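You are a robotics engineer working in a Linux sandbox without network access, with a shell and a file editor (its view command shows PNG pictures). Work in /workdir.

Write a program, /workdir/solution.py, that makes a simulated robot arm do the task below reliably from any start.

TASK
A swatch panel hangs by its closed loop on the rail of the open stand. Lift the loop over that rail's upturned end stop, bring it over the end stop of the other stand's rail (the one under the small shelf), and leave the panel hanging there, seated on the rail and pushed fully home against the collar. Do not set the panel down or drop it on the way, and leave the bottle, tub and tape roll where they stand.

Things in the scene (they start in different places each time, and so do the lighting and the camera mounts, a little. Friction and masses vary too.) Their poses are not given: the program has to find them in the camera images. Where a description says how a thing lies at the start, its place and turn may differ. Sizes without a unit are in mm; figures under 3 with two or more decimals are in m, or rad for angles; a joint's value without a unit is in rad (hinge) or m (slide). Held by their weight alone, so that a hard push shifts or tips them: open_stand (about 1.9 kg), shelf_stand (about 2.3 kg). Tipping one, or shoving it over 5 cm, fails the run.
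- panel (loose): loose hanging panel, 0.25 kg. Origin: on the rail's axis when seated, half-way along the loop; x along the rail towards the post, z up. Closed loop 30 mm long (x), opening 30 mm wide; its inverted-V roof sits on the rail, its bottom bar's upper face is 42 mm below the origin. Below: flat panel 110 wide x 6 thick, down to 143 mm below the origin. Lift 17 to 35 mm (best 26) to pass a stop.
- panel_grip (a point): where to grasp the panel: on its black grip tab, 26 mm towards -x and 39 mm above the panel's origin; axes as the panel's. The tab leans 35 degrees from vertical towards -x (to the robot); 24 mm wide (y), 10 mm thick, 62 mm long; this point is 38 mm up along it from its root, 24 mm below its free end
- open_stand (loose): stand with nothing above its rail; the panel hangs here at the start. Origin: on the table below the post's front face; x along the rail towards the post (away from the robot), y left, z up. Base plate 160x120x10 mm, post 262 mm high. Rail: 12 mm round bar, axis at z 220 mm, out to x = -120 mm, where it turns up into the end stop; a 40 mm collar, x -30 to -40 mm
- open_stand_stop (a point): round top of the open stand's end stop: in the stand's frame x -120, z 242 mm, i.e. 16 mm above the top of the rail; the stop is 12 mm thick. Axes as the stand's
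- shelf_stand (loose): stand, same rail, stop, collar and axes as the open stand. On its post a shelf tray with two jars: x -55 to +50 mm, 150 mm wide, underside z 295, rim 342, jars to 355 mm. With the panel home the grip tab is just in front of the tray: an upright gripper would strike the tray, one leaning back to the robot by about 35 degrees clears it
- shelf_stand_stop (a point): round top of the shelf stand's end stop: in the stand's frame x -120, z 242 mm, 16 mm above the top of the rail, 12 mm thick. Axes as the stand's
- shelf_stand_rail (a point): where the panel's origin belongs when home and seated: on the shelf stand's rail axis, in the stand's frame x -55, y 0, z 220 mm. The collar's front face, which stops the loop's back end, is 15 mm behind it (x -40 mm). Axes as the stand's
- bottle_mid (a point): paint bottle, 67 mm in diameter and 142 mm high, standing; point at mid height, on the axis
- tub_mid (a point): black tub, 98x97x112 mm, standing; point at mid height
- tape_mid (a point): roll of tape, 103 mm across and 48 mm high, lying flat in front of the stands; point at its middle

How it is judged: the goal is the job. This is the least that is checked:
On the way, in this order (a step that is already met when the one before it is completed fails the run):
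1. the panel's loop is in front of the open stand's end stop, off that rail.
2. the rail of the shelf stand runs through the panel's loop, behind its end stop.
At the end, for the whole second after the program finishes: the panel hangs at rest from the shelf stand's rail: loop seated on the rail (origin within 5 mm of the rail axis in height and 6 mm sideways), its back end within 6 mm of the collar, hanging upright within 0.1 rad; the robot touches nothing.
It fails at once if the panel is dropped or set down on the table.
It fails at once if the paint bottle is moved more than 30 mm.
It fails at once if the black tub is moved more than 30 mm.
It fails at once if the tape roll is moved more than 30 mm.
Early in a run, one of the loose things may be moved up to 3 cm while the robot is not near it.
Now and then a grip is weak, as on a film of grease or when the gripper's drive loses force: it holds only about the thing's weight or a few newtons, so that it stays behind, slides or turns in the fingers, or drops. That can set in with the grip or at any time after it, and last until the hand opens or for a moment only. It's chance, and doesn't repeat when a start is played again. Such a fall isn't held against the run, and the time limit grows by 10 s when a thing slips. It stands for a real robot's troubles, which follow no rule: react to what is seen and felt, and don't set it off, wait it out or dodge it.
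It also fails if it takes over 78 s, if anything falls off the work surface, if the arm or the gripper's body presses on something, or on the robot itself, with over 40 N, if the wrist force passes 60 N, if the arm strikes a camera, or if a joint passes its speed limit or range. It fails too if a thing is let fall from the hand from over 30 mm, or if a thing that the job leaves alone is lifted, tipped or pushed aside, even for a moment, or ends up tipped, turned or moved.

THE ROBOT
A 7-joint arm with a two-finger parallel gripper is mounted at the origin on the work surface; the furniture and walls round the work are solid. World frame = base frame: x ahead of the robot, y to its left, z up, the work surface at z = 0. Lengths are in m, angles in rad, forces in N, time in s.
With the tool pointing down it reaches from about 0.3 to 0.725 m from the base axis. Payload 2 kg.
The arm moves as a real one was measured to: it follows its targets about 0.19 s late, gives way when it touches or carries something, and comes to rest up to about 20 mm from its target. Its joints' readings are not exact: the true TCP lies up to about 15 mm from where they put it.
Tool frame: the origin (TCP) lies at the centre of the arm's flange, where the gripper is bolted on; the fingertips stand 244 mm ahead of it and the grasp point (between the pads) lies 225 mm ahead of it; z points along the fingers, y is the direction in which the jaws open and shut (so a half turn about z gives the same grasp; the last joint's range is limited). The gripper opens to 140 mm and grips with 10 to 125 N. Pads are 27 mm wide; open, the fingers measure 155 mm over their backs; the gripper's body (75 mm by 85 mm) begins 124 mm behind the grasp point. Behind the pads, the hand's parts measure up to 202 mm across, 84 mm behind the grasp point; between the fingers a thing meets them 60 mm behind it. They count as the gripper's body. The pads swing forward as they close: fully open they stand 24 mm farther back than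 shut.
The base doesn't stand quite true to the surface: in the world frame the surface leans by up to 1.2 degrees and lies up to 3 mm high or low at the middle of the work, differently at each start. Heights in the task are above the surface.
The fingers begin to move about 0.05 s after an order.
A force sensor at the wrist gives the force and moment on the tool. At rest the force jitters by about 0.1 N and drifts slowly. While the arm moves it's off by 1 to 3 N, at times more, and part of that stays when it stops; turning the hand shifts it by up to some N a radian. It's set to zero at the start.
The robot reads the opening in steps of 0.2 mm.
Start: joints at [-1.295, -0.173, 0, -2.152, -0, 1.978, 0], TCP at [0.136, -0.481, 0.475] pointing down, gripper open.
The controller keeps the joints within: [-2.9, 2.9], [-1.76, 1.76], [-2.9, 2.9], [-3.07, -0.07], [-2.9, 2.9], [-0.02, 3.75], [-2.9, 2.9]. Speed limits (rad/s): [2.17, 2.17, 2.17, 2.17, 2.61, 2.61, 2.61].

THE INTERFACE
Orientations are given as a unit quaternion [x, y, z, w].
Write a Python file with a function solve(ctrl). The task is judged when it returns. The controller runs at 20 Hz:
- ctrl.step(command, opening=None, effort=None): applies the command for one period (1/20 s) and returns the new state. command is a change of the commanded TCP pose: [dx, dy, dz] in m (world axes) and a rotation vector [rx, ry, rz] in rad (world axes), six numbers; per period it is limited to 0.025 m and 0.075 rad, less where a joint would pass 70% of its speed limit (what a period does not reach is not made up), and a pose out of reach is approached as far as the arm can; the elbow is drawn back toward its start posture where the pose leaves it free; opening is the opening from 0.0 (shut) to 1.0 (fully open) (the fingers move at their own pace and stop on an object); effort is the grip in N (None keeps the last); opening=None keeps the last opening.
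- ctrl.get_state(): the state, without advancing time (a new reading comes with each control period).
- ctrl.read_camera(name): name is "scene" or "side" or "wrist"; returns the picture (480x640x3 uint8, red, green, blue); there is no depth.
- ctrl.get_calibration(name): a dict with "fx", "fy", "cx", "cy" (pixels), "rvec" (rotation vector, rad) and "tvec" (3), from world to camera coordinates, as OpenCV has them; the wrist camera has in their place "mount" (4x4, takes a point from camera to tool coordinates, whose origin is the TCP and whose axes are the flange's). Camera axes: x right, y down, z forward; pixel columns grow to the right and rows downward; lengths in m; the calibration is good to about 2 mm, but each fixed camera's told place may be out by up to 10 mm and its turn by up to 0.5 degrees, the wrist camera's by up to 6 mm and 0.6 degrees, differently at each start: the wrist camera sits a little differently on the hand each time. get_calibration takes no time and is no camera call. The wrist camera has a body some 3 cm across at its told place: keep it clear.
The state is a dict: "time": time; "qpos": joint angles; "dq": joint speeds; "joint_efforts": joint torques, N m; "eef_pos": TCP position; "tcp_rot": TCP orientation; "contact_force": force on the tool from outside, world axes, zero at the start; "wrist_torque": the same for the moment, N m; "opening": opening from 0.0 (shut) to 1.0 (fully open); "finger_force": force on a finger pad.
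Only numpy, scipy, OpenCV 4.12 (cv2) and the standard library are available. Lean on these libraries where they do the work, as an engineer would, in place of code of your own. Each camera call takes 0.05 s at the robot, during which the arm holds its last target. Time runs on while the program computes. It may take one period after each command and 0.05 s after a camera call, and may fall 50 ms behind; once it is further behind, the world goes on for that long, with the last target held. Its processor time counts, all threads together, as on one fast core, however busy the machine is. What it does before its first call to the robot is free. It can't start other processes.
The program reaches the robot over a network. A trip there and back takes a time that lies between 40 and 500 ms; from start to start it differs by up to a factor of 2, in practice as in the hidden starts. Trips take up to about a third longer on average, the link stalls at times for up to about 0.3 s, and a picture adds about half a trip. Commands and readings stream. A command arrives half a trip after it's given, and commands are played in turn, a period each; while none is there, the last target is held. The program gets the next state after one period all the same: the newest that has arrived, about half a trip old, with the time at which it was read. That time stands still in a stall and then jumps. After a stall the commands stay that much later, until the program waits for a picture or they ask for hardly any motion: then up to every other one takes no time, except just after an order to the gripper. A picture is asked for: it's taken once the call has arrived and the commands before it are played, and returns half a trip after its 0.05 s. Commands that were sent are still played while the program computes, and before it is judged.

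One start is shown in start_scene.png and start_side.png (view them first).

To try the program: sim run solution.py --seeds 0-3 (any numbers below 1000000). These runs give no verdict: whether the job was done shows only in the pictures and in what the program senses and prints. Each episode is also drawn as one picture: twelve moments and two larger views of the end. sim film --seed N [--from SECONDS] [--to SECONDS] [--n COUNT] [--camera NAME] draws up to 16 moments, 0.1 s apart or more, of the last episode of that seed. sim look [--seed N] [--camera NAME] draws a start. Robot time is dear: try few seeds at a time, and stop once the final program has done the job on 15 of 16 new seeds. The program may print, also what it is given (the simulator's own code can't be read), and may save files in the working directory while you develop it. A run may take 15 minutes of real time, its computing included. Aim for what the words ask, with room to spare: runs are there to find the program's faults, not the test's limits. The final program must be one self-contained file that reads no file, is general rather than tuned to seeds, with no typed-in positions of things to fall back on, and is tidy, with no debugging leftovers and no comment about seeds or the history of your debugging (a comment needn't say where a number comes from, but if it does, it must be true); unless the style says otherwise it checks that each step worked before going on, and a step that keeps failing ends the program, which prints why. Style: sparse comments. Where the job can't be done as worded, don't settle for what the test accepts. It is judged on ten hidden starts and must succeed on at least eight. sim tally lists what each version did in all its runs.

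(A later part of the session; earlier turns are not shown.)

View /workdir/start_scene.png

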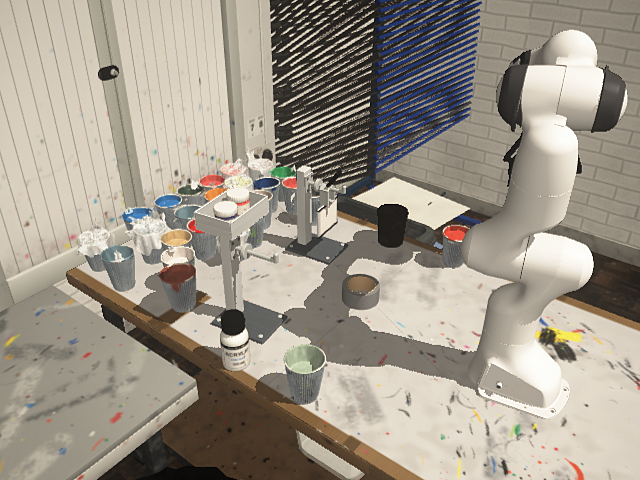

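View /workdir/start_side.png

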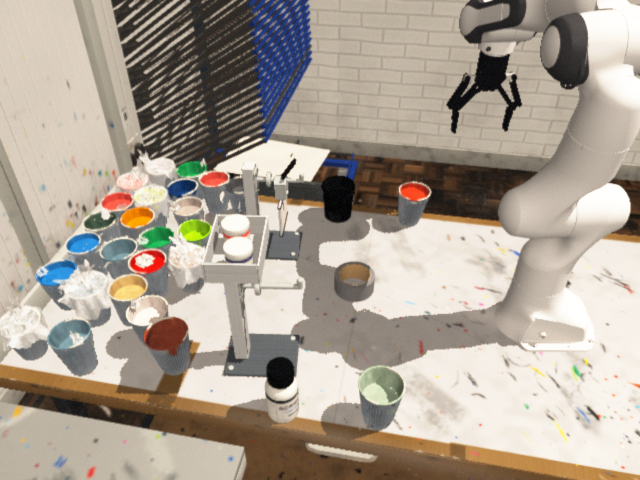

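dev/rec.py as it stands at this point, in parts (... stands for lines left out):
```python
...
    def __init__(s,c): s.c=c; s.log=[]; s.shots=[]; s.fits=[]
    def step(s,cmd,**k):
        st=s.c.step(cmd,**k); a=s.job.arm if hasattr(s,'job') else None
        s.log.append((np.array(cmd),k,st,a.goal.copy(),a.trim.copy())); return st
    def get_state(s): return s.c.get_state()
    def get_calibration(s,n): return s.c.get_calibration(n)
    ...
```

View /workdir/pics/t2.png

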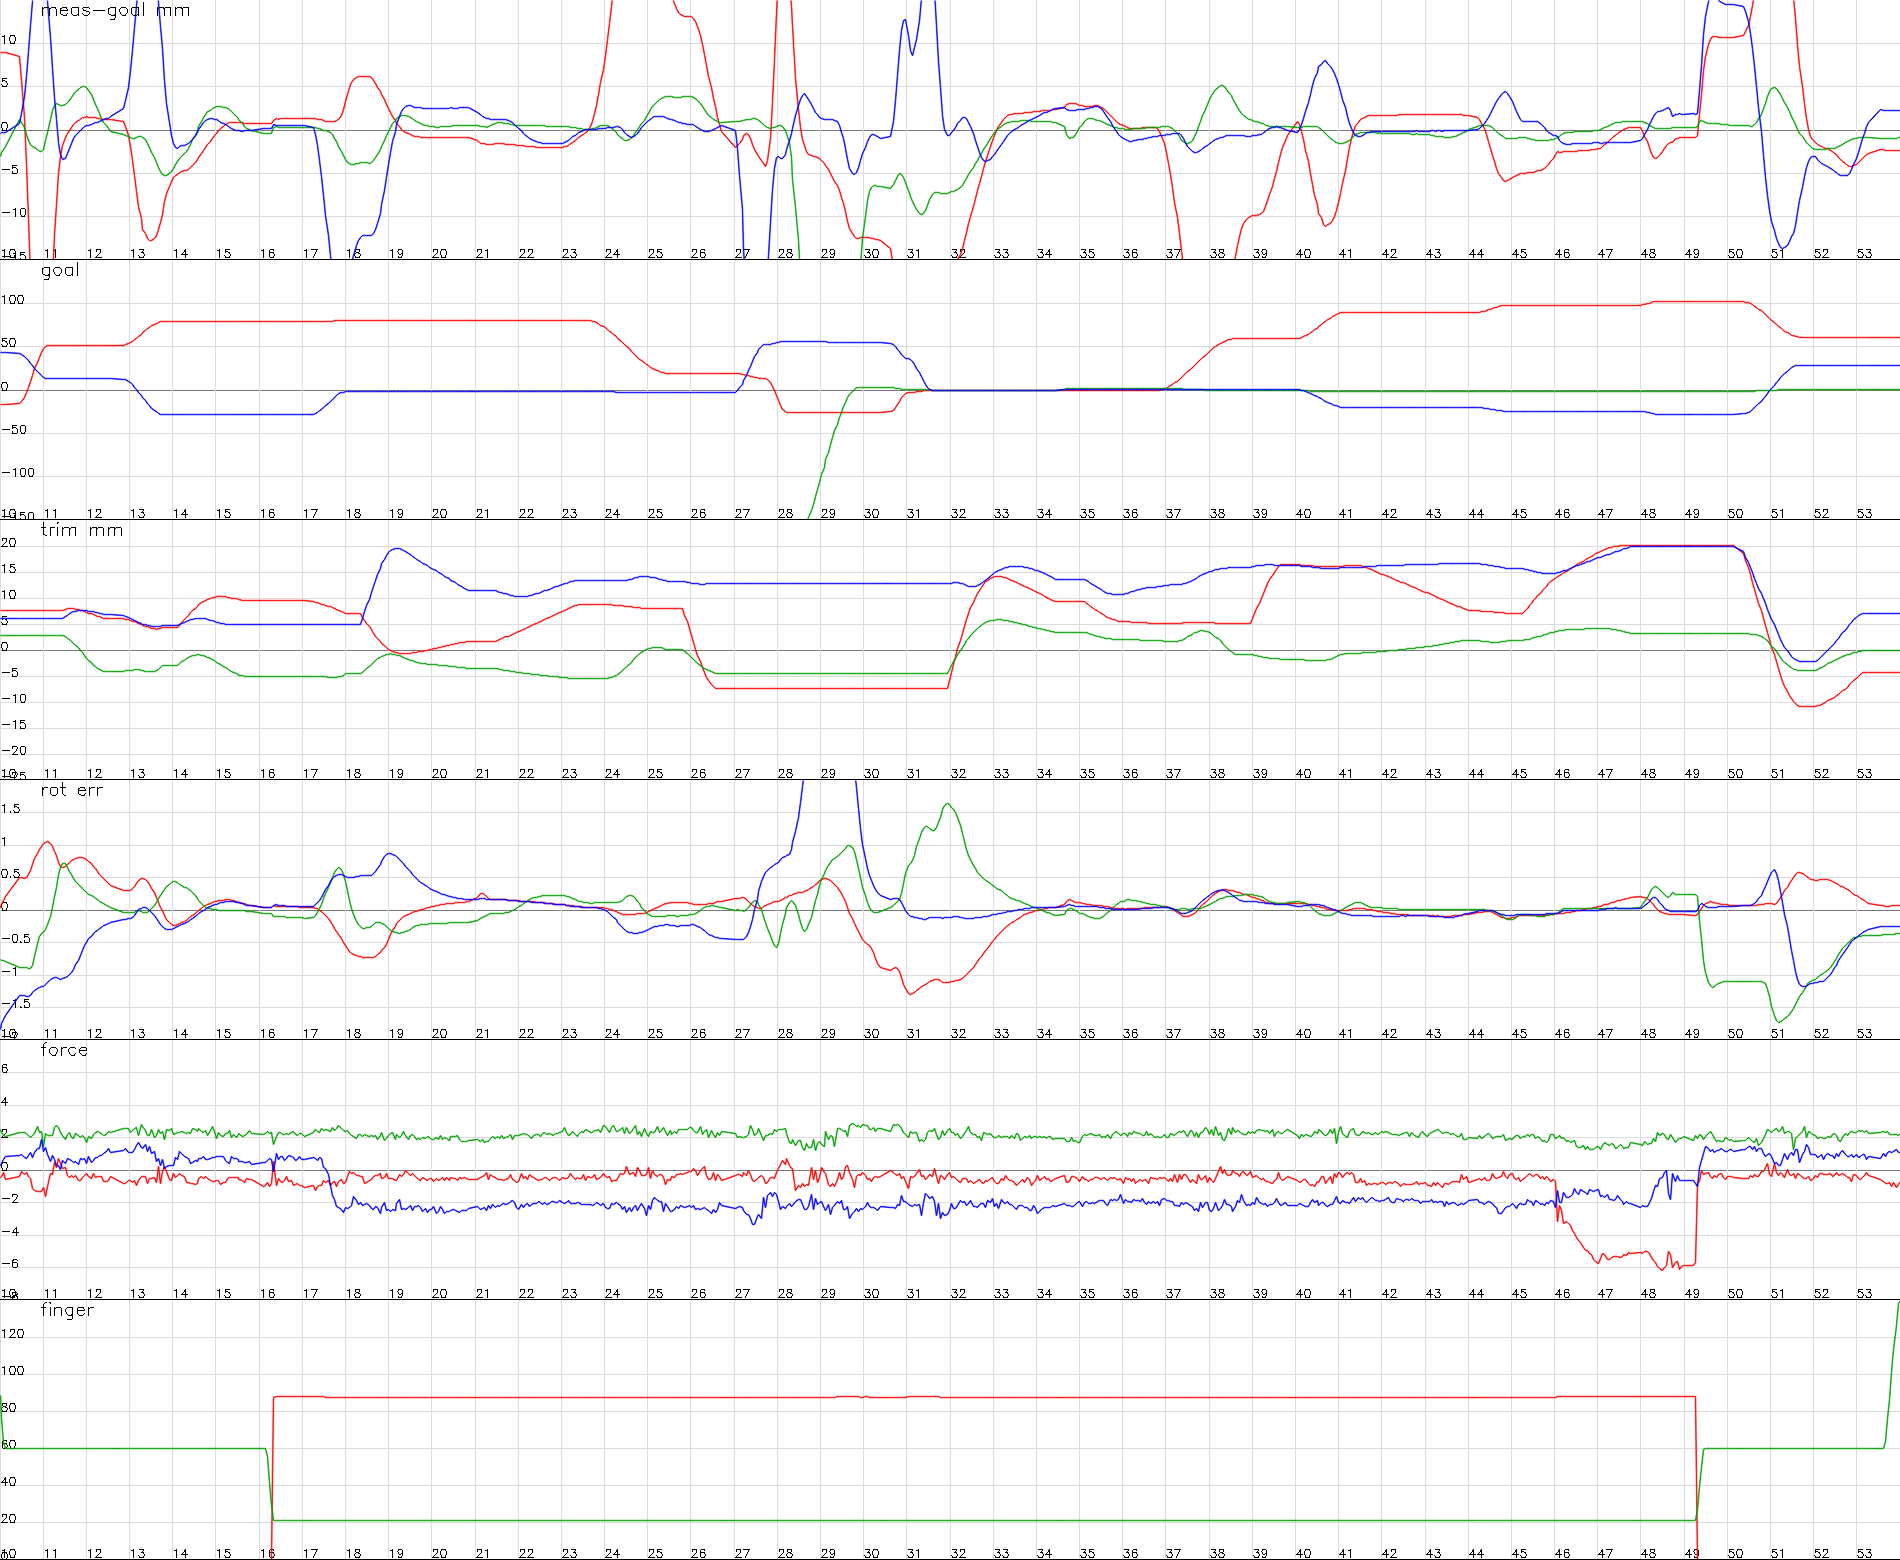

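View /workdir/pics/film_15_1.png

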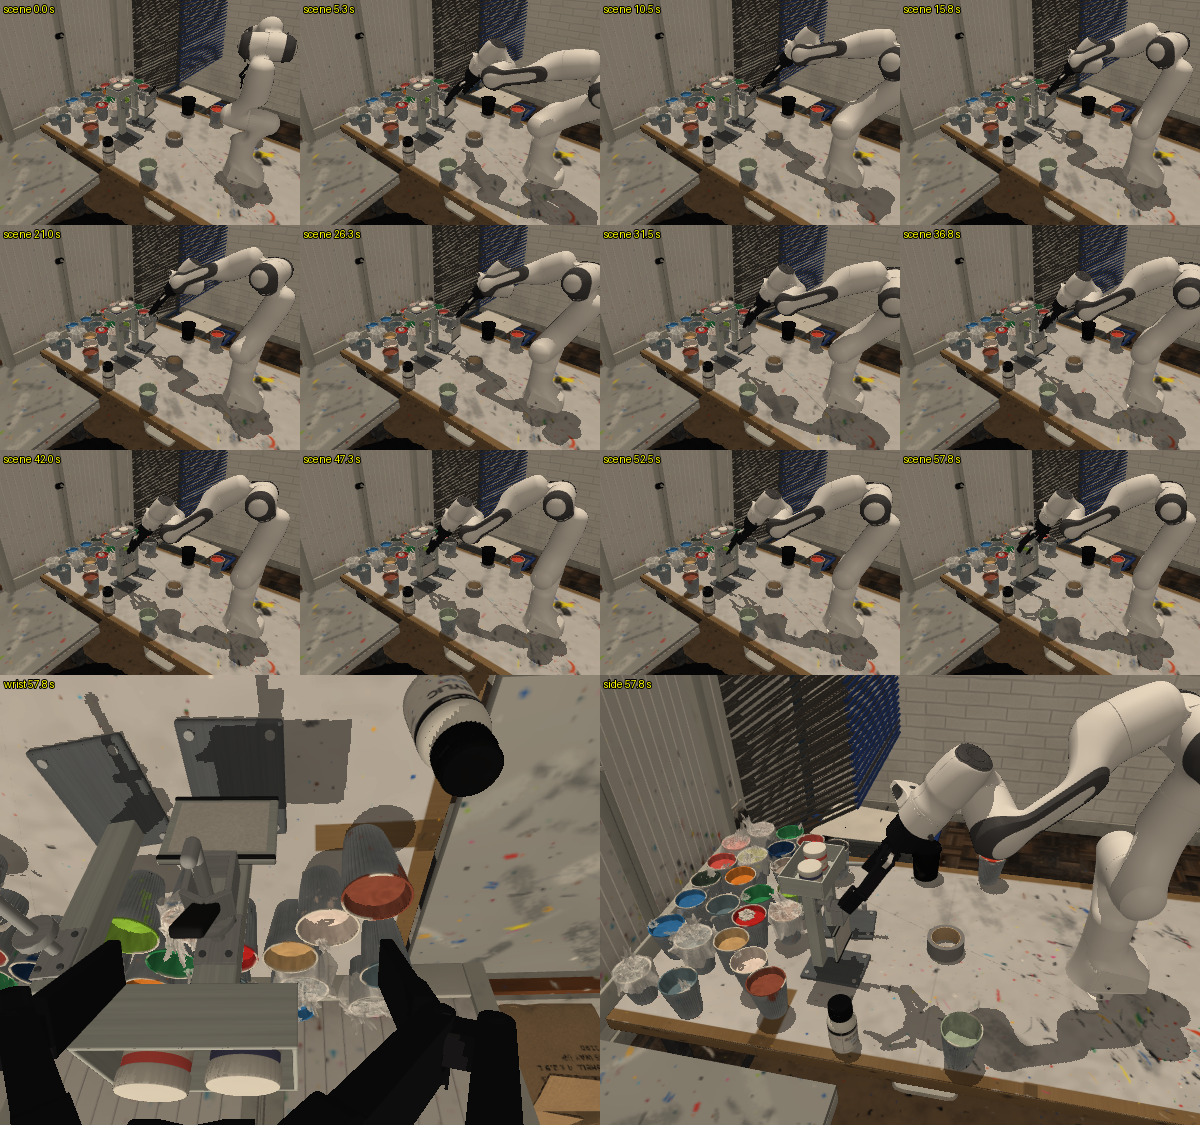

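```bash
cd /workdir; python3 - <<'E'
s=open('solution.py').read()
a=s.index('class Arm:')
s=s[:a].replace("JAW_GAP = 60 / 140","JAW_GAP = 54 / 140").replace('''class Failure(Exception):
    pass
''','''class Failure(Exception):
    """The job cannot go on."""


class Retry(Exception):
    """A step went wrong with the panel still on a rail."""


class Dropped(Exception):
    """The fingers have closed on nothing."""
''')+'''class Arm:
    """Straight moves of a point just ahead of the fingers, trimmed against the arm's sag and friction."""

    TIP = shift(z=270)
    FRICTION = np.array([6, 3, 3]) * MM
    TRIM_GAIN = np.repeat([2.5, 1.2], 3)
    TRIM_LIMIT = np.repeat([0.02, 0.05], 3)

    def __init__(self, ctrl):
        self.ctrl = ctrl
        self.state = ctrl.get_state()
        self.goal = self.sent = self.tcp
        self.trim = np.zeros(6)
        self.lead = self.drag = self.load = ZERO
        self.forces = [self.state['contact_force']]
        self.fresh = True
        self.holding = False

    @property
    def tcp(self):
        return frame(self.state['eef_pos'], Rotation.from_quat(self.state['tcp_rot']).as_rotvec())

    @property
    def gap(self):
        return self.state['opening'] * 140

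    def force(self, n=3):
        return np.mean(self.forces[-n:], 0)

    def error(self, goal):
        a, b = goal @ self.TIP, self.tcp @ self.TIP
        return np.r_[a[:3, 3] - b[:3, 3], rotvec(a @ inv(b))]

    def tick(self, error=None, **gripper):
        if error is not None and self.fresh:
            self.trim = np.clip(self.trim + error * self.TRIM_GAIN * PERIOD, -self.TRIM_LIMIT, self.TRIM_LIMIT)
            self.lead = np.clip(0.5 * error[:3], -0.004, 0.004)
        tip = self.goal @ self.TIP
        command = frame(rotvec=self.trim[3:]) @ tip
        command[:3, 3] = tip[:3, 3] + self.trim[:3] + self.lead + self.drag + self.load
        command = command @ inv(self.TIP)
        change = np.r_[command[:3, 3] - self.sent[:3, 3], rotvec(command @ inv(self.sent))]
        before = self.state['time']
        self.state, self.sent = self.ctrl.step(change, **gripper), command
        self.fresh = self.state['time'] > before
        if self.fresh:
            self.forces.append(self.state['contact_force'])
        if self.holding and self.gap < 8:
            self.holding = False
            raise Dropped

    def wait(self, seconds):
        for _ in range(round(seconds / PERIOD)):
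            self.tick()

    def rest(self):
        self.wait(0.3)
        for _ in range(20):
            if self.fresh and np.abs(self.state['dq']).max() < 0.03:
                break
            self.tick()

    def jaws(self, opening):
        self.holding = False
        self.tick(opening=opening, effort=EFFORT)
        self.wait(0.45)
        for _ in range(20):
            before = self.gap
            self.tick()
            if self.fresh and abs(self.gap - before) < 0.3 and (self.gap < 30) == (opening == 0):
                break

    def move(self, goal, speed=0.25, steer=False, guard=None):
        """Go straight to a pose; stops and returns False if the force changes by more than guard.

        Steering corrects only across the path, so the link's delay cannot make it overshoot.
        """
        start = self.goal @ self.TIP
        travel, turn = (goal @ self.TIP - start)[:3, 3], rotvec(goal @ inv(self.goal))
        length = norm(travel)

        def along(u):
            T = frame(rotvec=u * turn) @ start
            T[:3, 3] = start[:3, 3] + u * travel
            return T @ inv(self.TIP)

        def cross_error():
            done = (self.tcp @ self.TIP - start)[:3, 3] @ travel / length ** 2
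            error = self.error(along(np.clip(done, 0, 1)))
            return error - np.r_[travel * (error[:3] @ travel) / length ** 2, ZERO]

        if length > 0.006:
            self.drag = self.FRICTION * travel / length
        steer = steer and length > 0.006
        steps = int(max(1.5 * length / speed, 2 * norm(turn), 2.5 * length ** 0.5) / PERIOD) + 1
        free = self.force(6)
        for u in np.minimum(np.arange(1, steps + 1 + 6 * steer) / steps, 1):
            self.goal = along(u * u * (3 - 2 * u))
            self.tick(cross_error() if steer else None)
            if guard and norm(self.force() - free) > guard:
                self.goal = self.tcp
                return False
        return True

    def settle(self, tolerance=(4, 2, 2), patience=2.0):
        """Trim until the tip rests within tolerance (mm, world axes) of its goal."""
        calm = 0
        for _ in range(round(patience / PERIOD)):
            error = self.error(self.goal)
            near = (np.abs(error[:3]) < np.array(tolerance) * MM).all()
            calm = calm + self.fresh if near else 0
            if calm >= 4:
                break
            self.tick(error)

    def touch(self, direction, force, reach, steer):
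        """Creep until something pushes back with the given force; False if nothing does within reach (mm)."""
        free = self.force(6)
        self.drag = self.drag + (self.FRICTION @ np.abs(direction) - self.drag @ direction) * direction
        for _ in range(int(reach / 0.6)):
            self.goal = frame(0.6 * MM * direction) @ self.goal
            error = self.error(self.goal)
            self.tick(error - np.r_[direction * (error[:3] @ direction), ZERO] if steer else None)
            if (free - self.force()) @ direction > force:
                return True
        return False

    def relax(self):
        """Take the present pose as the goal and stop leaning on anything."""
        self.goal = self.tcp
        self.lead = self.drag = self.load = ZERO


def on_rail(stand, x, lift=0):
    return stand @ shift(x, 0, RAIL_Z + lift)


class Job:
    def __init__(self, ctrl):
        self.ctrl = ctrl
        self.arm = Arm(ctrl)
        self.calib = ctrl.get_calibration('wrist')
        self.mount = np.array(self.calib['mount'])
        self.stands = {}
        self.host = OPEN
        self.panel = None
        self.held = inv(GRASP)
        self.slipped = False

    def say(self, *words):
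        print('%5.1f s' % self.arm.state['time'], *words)

    def picture(self):
        image = self.ctrl.read_camera('wrist')
        self.arm.state = self.ctrl.get_state()
        return image

    def view(self, image=None, **kw):
        image = self.picture() if image is None else image
        return View(image, self.calib, self.arm.tcp @ self.mount, **kw)

    def align_camera(self, image):
        """Correct the camera's told mount from where it sees the fingertips."""
        view, tcp = self.view(image, hide_hand=False), self.arm.tcp
        guess = view.best(FINGERTIPS, grid(tcp, x=(12, 1.5), y=(12, 1.5), z=(12, 2)), stride=1)
        tips, agree = view.fit(FINGERTIPS, guess, spread(10, 0.01, 0.5), prior=tcp)
        self.say('tips', offset(tcp, tips).round(1), round(agree, 2))  # DEV
        if agree > 0.6:
            self.mount = inv(tips) @ tcp @ self.mount

    def survey(self):
        """Find both stands from above; the one that carries the panel is the open one."""
        for attempt, y in enumerate((0, -0.1, 0.1)):
            self.arm.move(frame([0.30, y, 0.58], -np.radians(33) * Y) @ HAND_DOWN, 0.5)
            self.arm.rest()
            image = self.picture()
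            if attempt == 0:
                self.align_camera(image)
            view = self.view(image)
            poses = [grid(frame([0.67, lane, 0]), x=(176, 8), y=(80, 8)) @ frame(rotvec=yaw * Z)
                     for lane in np.arange(-0.32, 0.33, 0.16) for yaw in np.arange(-0.4, 0.41, 0.1)]
            scores = np.concatenate([view.score(OPEN, block, blur=3) for block in poses])
            poses = np.concatenate(poses)
            first = poses[scores.argmax()]
            second = poses[np.where(norm(poses[:, :2, 3] - first[:2, 3], axis=1) > 0.11, scores, -1).argmax()]
            self.stands[SHELF], self.stands[OPEN] = sorted((first, second), key=lambda T: view.score(
                PANEL, grid(on_rail(T, -76), x=(40, 4), y=(16, 4), z=(16, 4))).max())
            if self.find_hanging(view) and self.find_stand(view, SHELF, [(PANEL, self.panel)]):
                return
        raise Failure('could not find both stands and the panel')

    def find_stand(self, view, shape, others=()):
        T = view.best(shape, grid(self.stands[shape], x=(40, 5), y=(40, 5), yaw=(9, 3)), others, blur=2.5)
        T = view.best(shape, grid(T, x=(18, 3), y=(9, 3), z=(16, 4), yaw=(2, 2)), others)
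        T, agree = view.fit(shape, T, spread(20, 1.5, 5), others)
        self.say('stand', shape is SHELF, offset(np.eye(4), T).round(1), round(agree, 2))  # DEV
        if agree > 0.55:
            self.stands[shape] = T
        return agree > 0.55

    def find_hanging(self, view):
        T = view.best(PANEL, grid(on_rail(self.stands[self.host], -76), x=(64, 4), y=(40, 4), z=(12, 4)), blur=2)
        T = view.best(PANEL, grid(T, x=(9, 3), y=(4, 2), z=(9, 3), roll=(4, 4), yaw=(8, 4)))
        T, agree = view.fit(PANEL, T, spread(20, 3, 5))
        if agree < 0.6 or not self.find_stand(view, self.host, [(PANEL, T)]):
            self.say('panel?', offset(self.stands[self.host], T).round(1), round(agree, 2))  # DEV
            return False
        self.panel = T
        self.say('panel', self.place().round(1), round(agree, 2))  # DEV
        return norm(self.place()[1:3]) < 10

    def place(self, shape=None):
        """The panel's x, y, lift and turn against a stand's rail."""
        return offset(on_rail(self.stands[shape or self.host], 0), self.panel)

    def observe(self, shape):
        """Measure the panel in the hand and the stand behind it in one picture."""
        view, tcp = self.view(), self.arm.tcp
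        self.panel, agree = view.fit(PANEL, tcp @ self.held, spread(5, 2, 2))
        if agree < 0.75:
            tab = shift(-26, 0, 39)
            poses = grid(tcp @ inv(GRASP) @ tab, x=(30, 3), z=(45, 3), pitch=(30, 3)) @ inv(tab)
            self.panel, agree = view.fit(PANEL, view.best(PANEL, poses), spread(10, 5, 5))
        if agree < 0.5:
            raise Failure('cannot see the panel in the hand')
        moved = offset(self.held, inv(tcp) @ self.panel)
        self.held = inv(tcp) @ self.panel
        if self.arm.holding and (norm(moved[:3]) > 4 or norm(moved[3:]) > 2.5):
            self.say('the panel slipped by', moved.round(1))
            self.slipped = True
        others, old = [(PANEL, self.panel)], self.stands[shape]
        T, seen = view.fit(shape, old, spread(2, 0.3, 0.3), others)
        if seen < 0.65:
            guess = view.best(shape, grid(old, x=(36, 3), y=(36, 3), yaw=(6, 2)), others, stride=1)
            T, seen = max((T, seen), view.fit(shape, guess, spread(2, 0.3, 2), others), key=lambda fit: fit[1])
        if seen > 0.5:
            self.stands[shape] = T
        self.say('rel', self.place(shape).round(1), 'held', offset(inv(GRASP), self.held).round(1), 'stand d',  # DEV
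                 offset(on_rail(old, -80), on_rail(T, -80)).round(1), round(agree, 2), round(seen, 2), self.arm.force().round(1), round(self.arm.gap, 1), round(self.arm.state['finger_force']))  # DEV
        return self.place(shape)

    def hand_for(self, shape, x, lift):
        """Hand pose that puts the panel's origin on a rail; a panel that has turned is left tilted."""
        goal = on_rail(self.stands[shape], x, lift)
        pitch = np.radians(offset(inv(GRASP), self.held)[4]) if self.slipped else 0
        return goal @ frame(rotvec=np.clip(pitch, -0.25, 0.25) * Y) @ inv(self.held)

    def cross(self, goal):
        """Change stands along a path that stays in front of both end stops."""
        arm = self.arm
        gain = ((goal - arm.goal) @ arm.TIP)[0, 3]
        if abs(gain) > 0.015:
            arm.move(frame(gain * X) @ arm.goal if gain < 0 else frame(-gain * X) @ goal)
        arm.move(goal)
        arm.rest()

    def require(self, find, what):
        if not any(find(self.view()) for _ in range(3)):
            raise Failure('cannot find ' + what)

    def grasp(self):
        arm = self.arm
        self.slipped = False
        arm.move(self.panel @ GRASP @ shift(z=-50), steer=True)
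        arm.settle((5, 3, 5))
        self.require(self.find_hanging, 'the hanging panel')
        if not arm.move(self.panel @ GRASP, 0.08, steer=True, guard=4):
            raise Retry('the fingers met something on the way to the tab')
        arm.settle((2.5, 1.5, 2.5))
        self.held = inv(arm.tcp) @ self.panel
        self.observe(self.host)
        if (np.abs(offset(inv(GRASP), self.held)[:3]) > [4, 2.5, 4]).any():
            arm.move(self.panel @ GRASP)
            arm.settle((2.5, 1.5, 2.5))
            self.held = inv(arm.tcp) @ self.panel
        arm.jaws(0)
        if not 17 < arm.gap < 28:
            raise Retry('the fingers did not close on the tab')
        self.observe(self.host)
        arm.holding = True

    def line_up(self, shape, x):
        """Hold the loop at passing height, centred on the rail."""
        for _ in range(4):
            self.arm.move(self.hand_for(shape, x, PASS_LIFT), 0.08, steer=True)
            self.arm.settle()
            _, y, lift = self.observe(shape)[:3]
            if (abs(y) < 3 and abs(lift - PASS_LIFT) < 3.5) or (self.slipped and self.host):
                return

    def take_off(self):
        arm = self.arm
        x = self.place()[0]
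        arm.load = 9 * MM * Z
        self.line_up(OPEN, x)
        if self.slipped:
            raise Retry('the grip is weak')
        if not arm.move(self.hand_for(OPEN, CLEAR_X, PASS_LIFT), 0.06, steer=True, guard=3.5):
            arm.move(self.hand_for(OPEN, x, PASS_LIFT), 0.06, steer=True)
            raise Retry('the loop caught on the end stop')
        arm.settle((3, 4, 4))
        if self.observe(OPEN)[0] > -143:
            raise Retry('the loop is not clear of the end stop')
        self.host = None

    def carry(self):
        """Cross over with the panel's lower edge above the things on the table."""
        self.arm.move(self.hand_for(OPEN, CLEAR_X - 5, CARRY_LIFT), 0.12)
        self.cross(self.hand_for(SHELF, -178, CARRY_LIFT))
        self.observe(SHELF)
        self.arm.move(self.hand_for(SHELF, CLEAR_X - 3, CARRY_LIFT - 15), 0.1)

    def thread(self):
        for _ in range(3):
            self.line_up(SHELF, CLEAR_X)
            if self.arm.move(self.hand_for(SHELF, -93, PASS_LIFT), 0.05, steer=True, guard=3):
                self.host = SHELF
                return
            self.say('the loop caught on the end stop')
        raise Failure('the loop keeps catching on the end stop')

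    def push_home(self):
        arm = self.arm
        arm.move(self.hand_for(SHELF, -68, 5), 0.06, steer=True)
        arm.settle()
        self.observe(SHELF)
        if self.slipped:
            raise Retry('the grip is weak')
        arm.move(self.hand_for(SHELF, -66, 4))
        if not arm.touch(self.stands[SHELF][:3, 0], 1.5, 28, steer=True):
            raise Retry('the loop did not reach the collar')

    def release(self):
        """Seat the loop if it is held, let go and draw back."""
        arm = self.arm
        if arm.holding:
            arm.touch(-Z, 1.6, 22, steer=False)
            self.observe(self.host)
        arm.relax()
        arm.wait(0.3)
        arm.jaws(JAW_GAP)
        arm.move(arm.goal @ shift(z=-60), 0.1, steer=True)
        arm.rest()
        self.require(self.find_hanging, 'the panel on its rail')

    def is_home(self):
        x, y, lift, roll, pitch, _ = self.place()
        return self.host is SHELF and x > HOME_X - 5 and abs(y) < 4 and abs(lift) < 4 and max(abs(roll), abs(pitch)) < 4

    def run(self):
        arm = self.arm
        self.survey()
        arm.tick(opening=JAW_GAP)
        arm.move(self.hand_for(SHELF, -175, 45))
        arm.rest()
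        self.require(lambda view: self.find_stand(view, SHELF), 'the shelf stand')
        self.cross(self.hand_for(OPEN, -180, 55))
        self.require(self.find_hanging, 'the hanging panel')
        for _ in range(5):
            try:
                self.grasp()
                if self.host is OPEN:
                    self.take_off()
                    self.carry()
                    self.thread()
                self.push_home()
            except Retry as trouble:
                self.say(trouble)
                if arm.holding and self.place()[2] > 6:
                    arm.move(self.hand_for(self.host, np.clip(self.place()[0], -92, -68), 5), 0.06, steer=True)
            except Dropped:
                self.say('the panel left the fingers')
                arm.rest()
                for name in ('wrist', 'side', 'scene'):  # DEV
                    self.ctrl.read_camera(name)  # DEV
                if not self.host:
                    raise Failure('dropped')
            self.release()
            if self.is_home():
                self.say('the panel hangs at home')
                return
        raise Failure('the panel is not home after five tries')


def solve(ctrl):
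    try:
        Job(ctrl).run()
    except Failure as failure:
        print('Stopped:', failure)
'''
open('solution.py','w').write(s)
E
sed -i 's/np.array(cmd),k,st,a.goal.copy(),a.trim.copy()/np.array(cmd),k,st,a.goal.copy(),a.trim.copy()/' dev/rec.py
sim run dev/rec.py --seeds 0,2,5; python3 dev/plot.py
```

View /workdir/pics/t2.png

```text
seed 0: ran (36.35 s, 0.61 s of it while the program computed)
  peaks (forces smoothed over 0.04 s; joint_speed as a share of its limit): {'wrist_N': 7.04, 'joint_speed': 0.35}
  printed:
      4.3 s tips [ 2.6 -2.4 -2.7 -0.  -0.  -0.3] 0.93
      4.3 s stand False [677.6 115.9  13.3   0.   -0.8 -10.7] 0.91
      4.3 s panel [-66.1  -1.3   2.3   0.1  -0.1   0.1] 0.91
      4.3 s stand True [ 684.9 -116.    13.4    0.4   -0.9    2.8] 0.89
      6.1 s stand True [ 686.1 -114.    12.6    0.2   -0.9    3.1] 0.84
      9.2 s stand False [676.3 124.6  16.3   0.7  -1.  -10.2] 0.86
      9.2 s panel [-66.1  -0.3   1.8   0.1  -0.1   0.2] 0.95
     10.9 s stand False [677.6 124.8  16.5   0.6  -1.7 -10. ] 0.88
     10.9 s panel [-63.6   0.2   1.1  -0.    0.5  -0.1] 0.96
     13.2 s rel [-63.3   0.3   0.9  -0.1   0.6   0. ] held [-0.9  0.1 -1.9  0.1  0.3  0.2] stand d [-0.9  0.4 -0.9  0.1  0.   0.1] 0.95 0.85 [-1.9 -1.  -1.3] 54.0 0
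     13.9 s rel [-62.8   1.    1.1  -0.4   0.5  -0.2] held [-1.2  0.  -2.1 -0.2  0.2  0.1] stand d [-0.2 -0.6 -0.1  0.2 -0.   0.2] 0.94 0.81 [-3.  -1.1 -1.1] 21.4 88
     15.8 s rel [-64.9  -1.4  25.9   0.4   0.2  -0.5] held [-1.   0.3 -2.4 -0.3  0.3  0. ] stand d [ 0.1  1.  -0.  -0.2  0.  -0.1] 0.91 0.85 [-2.1 -1.2 -3.8] 21.4 88
     18.6 s rel [-152.4   -0.2   25.2   -0.1   -0.1    0.2] held [-1.2  0.1 -2.2 -0.2  0.3  0.1] stand d [-0.1 -0.4  1.3  0.2  0.  -0.1] 0.95 0.95 [-2.  -1.3 -3.8] 21.4 88
     22.6 s rel [-186.9   21.8   79.     1.7    0.6   -1.1] held [-1.3  0.2 -2.2 -0.2  0.2 -0.1] stand d [  0.8 -17.8   0.3   0.   -0.1  -0.3] 0.94 0.85 [-2.4 -0.9 -3.8] 21.4 88
     25.1 s rel [-151.3   -1.2   27.     0.2   -0.1   -0.1] held [-1.2  0.2 -2.2 -0.2  0.2  0.1] stand d [ 0.3  1.5  0.4 -0.   0.   0.1] 0.94 0.86 [-2.9 -1.2 -3.7] 21.4 88
     30.0 s rel [-66.8  -6.1   7.9   0.2   0.   -0.1] held [-0.9  0.1 -2.4 -0.2  0.4  0. ] stand d [ 0.7  2.2 -1.7 -0.1 -0.1  0. ] 0.94 0.82 [-2.6 -1.1 -4.2] 21.4 88
     32.4 s rel [-56.3  -2.2   1.1   0.2   0.1  -0.3] held [-0.9  0.  -2.6 -0.2  0.6  0.1] stand d [ 0.3  0.7  0.1  0.  -0.   0. ] 0.92 0.81 [-7.  -1.6 -1.7] 21.4 88
     34.8 s stand True [ 688.8 -129.5   10.6    0.2   -0.7    2.9] 0.85
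     34.8 s panel [-58.3   0.3   0.8  -0.5   0.1  -1.3] 0.94
     34.8 s the panel hangs at home
    data/run_217026391.pkl
seed 2: ran (33.82 s, 0.42 s of it while the program computed)
  peaks (forces smoothed over 0.04 s; joint_speed as a share of its limit): {'wrist_N': 4.89, 'joint_speed': 0.35}
  printed:
      4.3 s tips [ 3.6 -2.2  0.5  0.  -0.   0.3] 1.0
      4.3 s stand False [602.2  56.1  10.1   0.8  -1.3  -8.5] 0.77
      4.3 s panel [-71.3  -0.1  -0.6   0.1   0.4  -0.1] 0.93
      4.3 s stand True [ 690.8 -138.3   10.3    1.    -1.1   -8.9] 0.87
      6.0 s stand True [ 707.9 -126.8   11.2    0.8   -1.4   -8.7] 0.88
      8.4 s stand False [601.7  61.3  13.5   1.1  -1.9  -8.3] 0.9
      8.4 s panel [-70.   -0.1  -0.5   0.1   0.8   0.3] 0.95
     10.1 s stand False [602.8  62.   14.4   1.   -2.4  -8.2] 0.92
     10.1 s panel [-68.8  -0.2  -0.9   0.1   1.2   0.3] 0.95
     12.2 s rel [-68.9  -0.4  -0.5   0.2   1.1   0.4] held [-0.4  0.1 -1.   0.3 -0.   0.3] stand d [-0.1  0.3 -1.1  0.1  0.  -0. ] 0.95 0.84 [-0.1  0.4  0.3] 54.0 0
     12.9 s rel [-68.3  -0.2  -0.6   0.1   1.1   0.4] held [-0.2  0.3 -1.6  0.2  0.   0.3] stand d [ 0.  -0.1 -0.   0.   0.   0.1] 0.94 0.85 [-0.2  0.4  0.1] 21.4 88
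     14.0 s rel [-69.    0.3  24.8   0.1   0.2   0.2] held [-0.5  0.4 -1.7  0.1  0.1  0.2] stand d [ 0.1  0.1  0.9 -0.   0.  -0. ] 0.91 0.93 [ 0.1  0.4 -3.5] 21.4 88
     18.3 s rel [-151.8    0.1   26.7   -0.2    0.1   -0.1] held [-0.6  0.5 -1.7  0.1  0.   0.2] stand d [ 0.2  0.4  0.4  0.  -0.  -0. ] 0.94 0.9 [-0.2  0.3 -3. ] 21.4 88
     22.5 s rel [-167.6   11.6   81.8    1.5    0.7   -0.8] held [-0.2  0.3 -2.   0.3  0.1  0.2] stand d [ 0.6  0.2  0.2  0.1 -0.1 -0.1] 0.89 0.89 [-0.1  0.3 -3.1] 21.4 88
     24.3 s rel [-151.3   -1.9   25.5    0.2    0.2   -0. ] held [-0.2  0.3 -2.   0.2  0.1  0.3] stand d [0.1 0.9 0.  0.  0.  0. ] 0.9 0.79 [ 0.   0.7 -2.8] 21.4 88
     28.0 s rel [-65.4  -0.1   8.1  -0.   -0.1   0. ] held [-0.4  0.3 -1.9  0.2  0.1  0.3] stand d [ 0.4  1.2 -0.9 -0.  -0.1 -0.1] 0.9 0.74 [-0.1  0.5 -3.3] 21.4 88
     29.7 s rel [-55.4   0.7  -0.7  -0.1   0.4  -0.1] held [-0.4  0.3 -2.   0.2  0.3  0.3] stand d [-0.5 -0.7 -0.   0.1 -0.   0.1] 0.9 0.79 [-3.9  1.1 -1.1] 21.4 88
     32.3 s stand True [ 708.4 -125.8   10.9    0.9   -1.6   -8.9] 0.86
     32.3 s panel [-54.1   0.2  -1.5   0.    0.5   0.1] 0.92
     32.3 s the panel hangs at home
    data/run_217025823.pkl
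seed 5: ran (46.82 s, 0.67 s of it while the program computed)
  peaks (forces smoothed over 0.04 s; joint_speed as a share of its limit): {'wrist_N': 4.81, 'joint_speed': 0.33}
  printed:
      4.5 s tips [-5.1 -2.5  2.1  0.  -0.   0.2] 0.98
      4.5 s stand False [ 635.9 -246.     3.1    0.7   -0.8   -5.6] 0.71
      4.5 s panel [-56.7  -4.8  -3.6  -0.3   0.4   0.8] 0.88
      4.5 s stand True [732.3  86.1  11.9   0.8  -0.5  -9.4] 0.92
      7.2 s stand True [732.7  93.5  14.    1.3  -1.   -9.1] 0.82
     11.7 s stand False [ 637.6 -246.8    1.8    0.9   -0.7   -5.1] 0.67
     11.7 s panel [-63.5   0.3   2.3   0.    0.1   0.3] 0.96
     13.3 s stand False [ 637.7 -244.2    4.1    0.8   -1.2   -4.9] 0.76
     13.3 s panel [-60.2  -0.1   0.7   0.1   0.6   0.2] 0.99
     15.2 s rel [-60.2  -0.    0.7   0.1   0.7   0.3] held [-1.3 -0.9 -0.6 -0.1  0.1 -0. ] stand d [-0.   0.9 -0.3  0.   0.   0. ] 0.93 0.8 [-2.  -1.1 -0.6] 54.0 0
     16.0 s rel [-59.9  -0.3   0.9   0.4   0.7   0.5] held [-1.8 -0.1 -0.5  0.2  0.3  0.1] stand d [-0.1  0.   0.3 -0.1  0.  -0.1] 0.95 0.8 [-1.9 -1.3 -1.3] 23.5 20
     16.6 s the panel left the fingers
     19.8 s stand False [ 635.9 -245.3    4.8    0.7   -1.3   -5.1] 0.93
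     19.8 s panel [-62.2  -0.2   0.1  -0.2   0.9  -0.5] 0.97
     21.4 s stand False [ 637.1 -245.5    5.6    0.6   -1.3   -5.1] 0.83
     21.4 s panel [-62.8   0.1   0.6  -0.3   0.7  -0.3] 0.98
     23.6 s rel [-62.6  -0.    0.6  -0.2   0.8  -0.4] held [0.8 1.5 0.1 0.  0.  0.2] stand d [ 0.3  0.9 -0.2  0.  -0.   0.1] 0.96 0.78 [-1.6 -1.  -0.8] 54.0 0
     24.2 s rel [-61.4  -0.3   0.5  -0.1   0.8   0.6] held [ 0.2  0.7 -1.7  0.1  0.2  1.2] stand d [-0.2  0.2 -0.4 -0.   0.   0. ] 0.95 0.79 [-1.6 -1.4 -1.1] 21.4 88
     26.0 s rel [-62.3   1.7  27.1   0.2  -0.1   0.3] held [ 0.   0.7 -1.8  0.1  0.3  1.2] stand d [-0.  -0.5 -0.   0.   0.   0.1] 0.95 0.94 [-1.6 -1.1 -4.1] 21.4 88
     28.9 s rel [-150.5    1.8   27.     0.1   -0.5   -0.4] held [ 0.5  0.8 -1.8  0.   0.1  1.3] stand d [-0.8 -1.2 -0.2 -0.   0.1 -0.1] 0.88 0.66 [-0.6 -0.9 -3.8] 21.4 88
     33.9 s rel [-157.5  -14.3   75.9   -1.7    1.3    1.1] held [-0.2  0.9 -1.7 -0.   0.1  1.2] stand d [-26.6   7.1   0.2  -0.   -0.1  -0.2] 0.92 0.89 [-1.2 -1.  -4.4] 21.4 88
     36.5 s rel [-150.     0.1   28.2    0.2   -0.4    0.2] held [-0.8  1.  -1.1 -0.   0.1  1.2] stand d [-0.5  1.3  0.3  0.1  0.1 -0. ] 0.94 0.95 [-1.2 -0.5 -4.1] 21.4 88
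     41.3 s rel [-67.4   3.7   7.2   0.2   0.    0.3] held [-0.8  0.6 -1.   0.2  0.2  1.4] stand d [ 0.1 -0.4 -1.7  0.  -0.   0. ] 0.93 0.87 [-1.6 -1.1 -3.8] 21.4 88
     42.9 s rel [-58.2   1.1   1.7   0.1   0.1   0.2] held [-0.8  0.5 -1.1  0.3  0.3  1.4] stand d [ 0.2  0.2 -0.5 -0.1 -0.   0.1] 0.94 0.85 [-6.1 -0.5 -2.4] 21.4 88
     45.4 s stand True [708.2 105.8  11.4   1.5  -0.7  -9.3] 0.88
     45.4 s panel [-59.9   0.4   2.2   0.1  -0.4   0.7] 0.95
     45.4 s the panel hangs at home
    data/run_217074934.pkl
seed 0 drawn, picture: /workdir/pics/film_18_0.png
seed 2 drawn, picture: /workdir/pics/film_18_2.png
seed 5 drawn, picture: /workdir/pics/film_18_5.png
3 run
```

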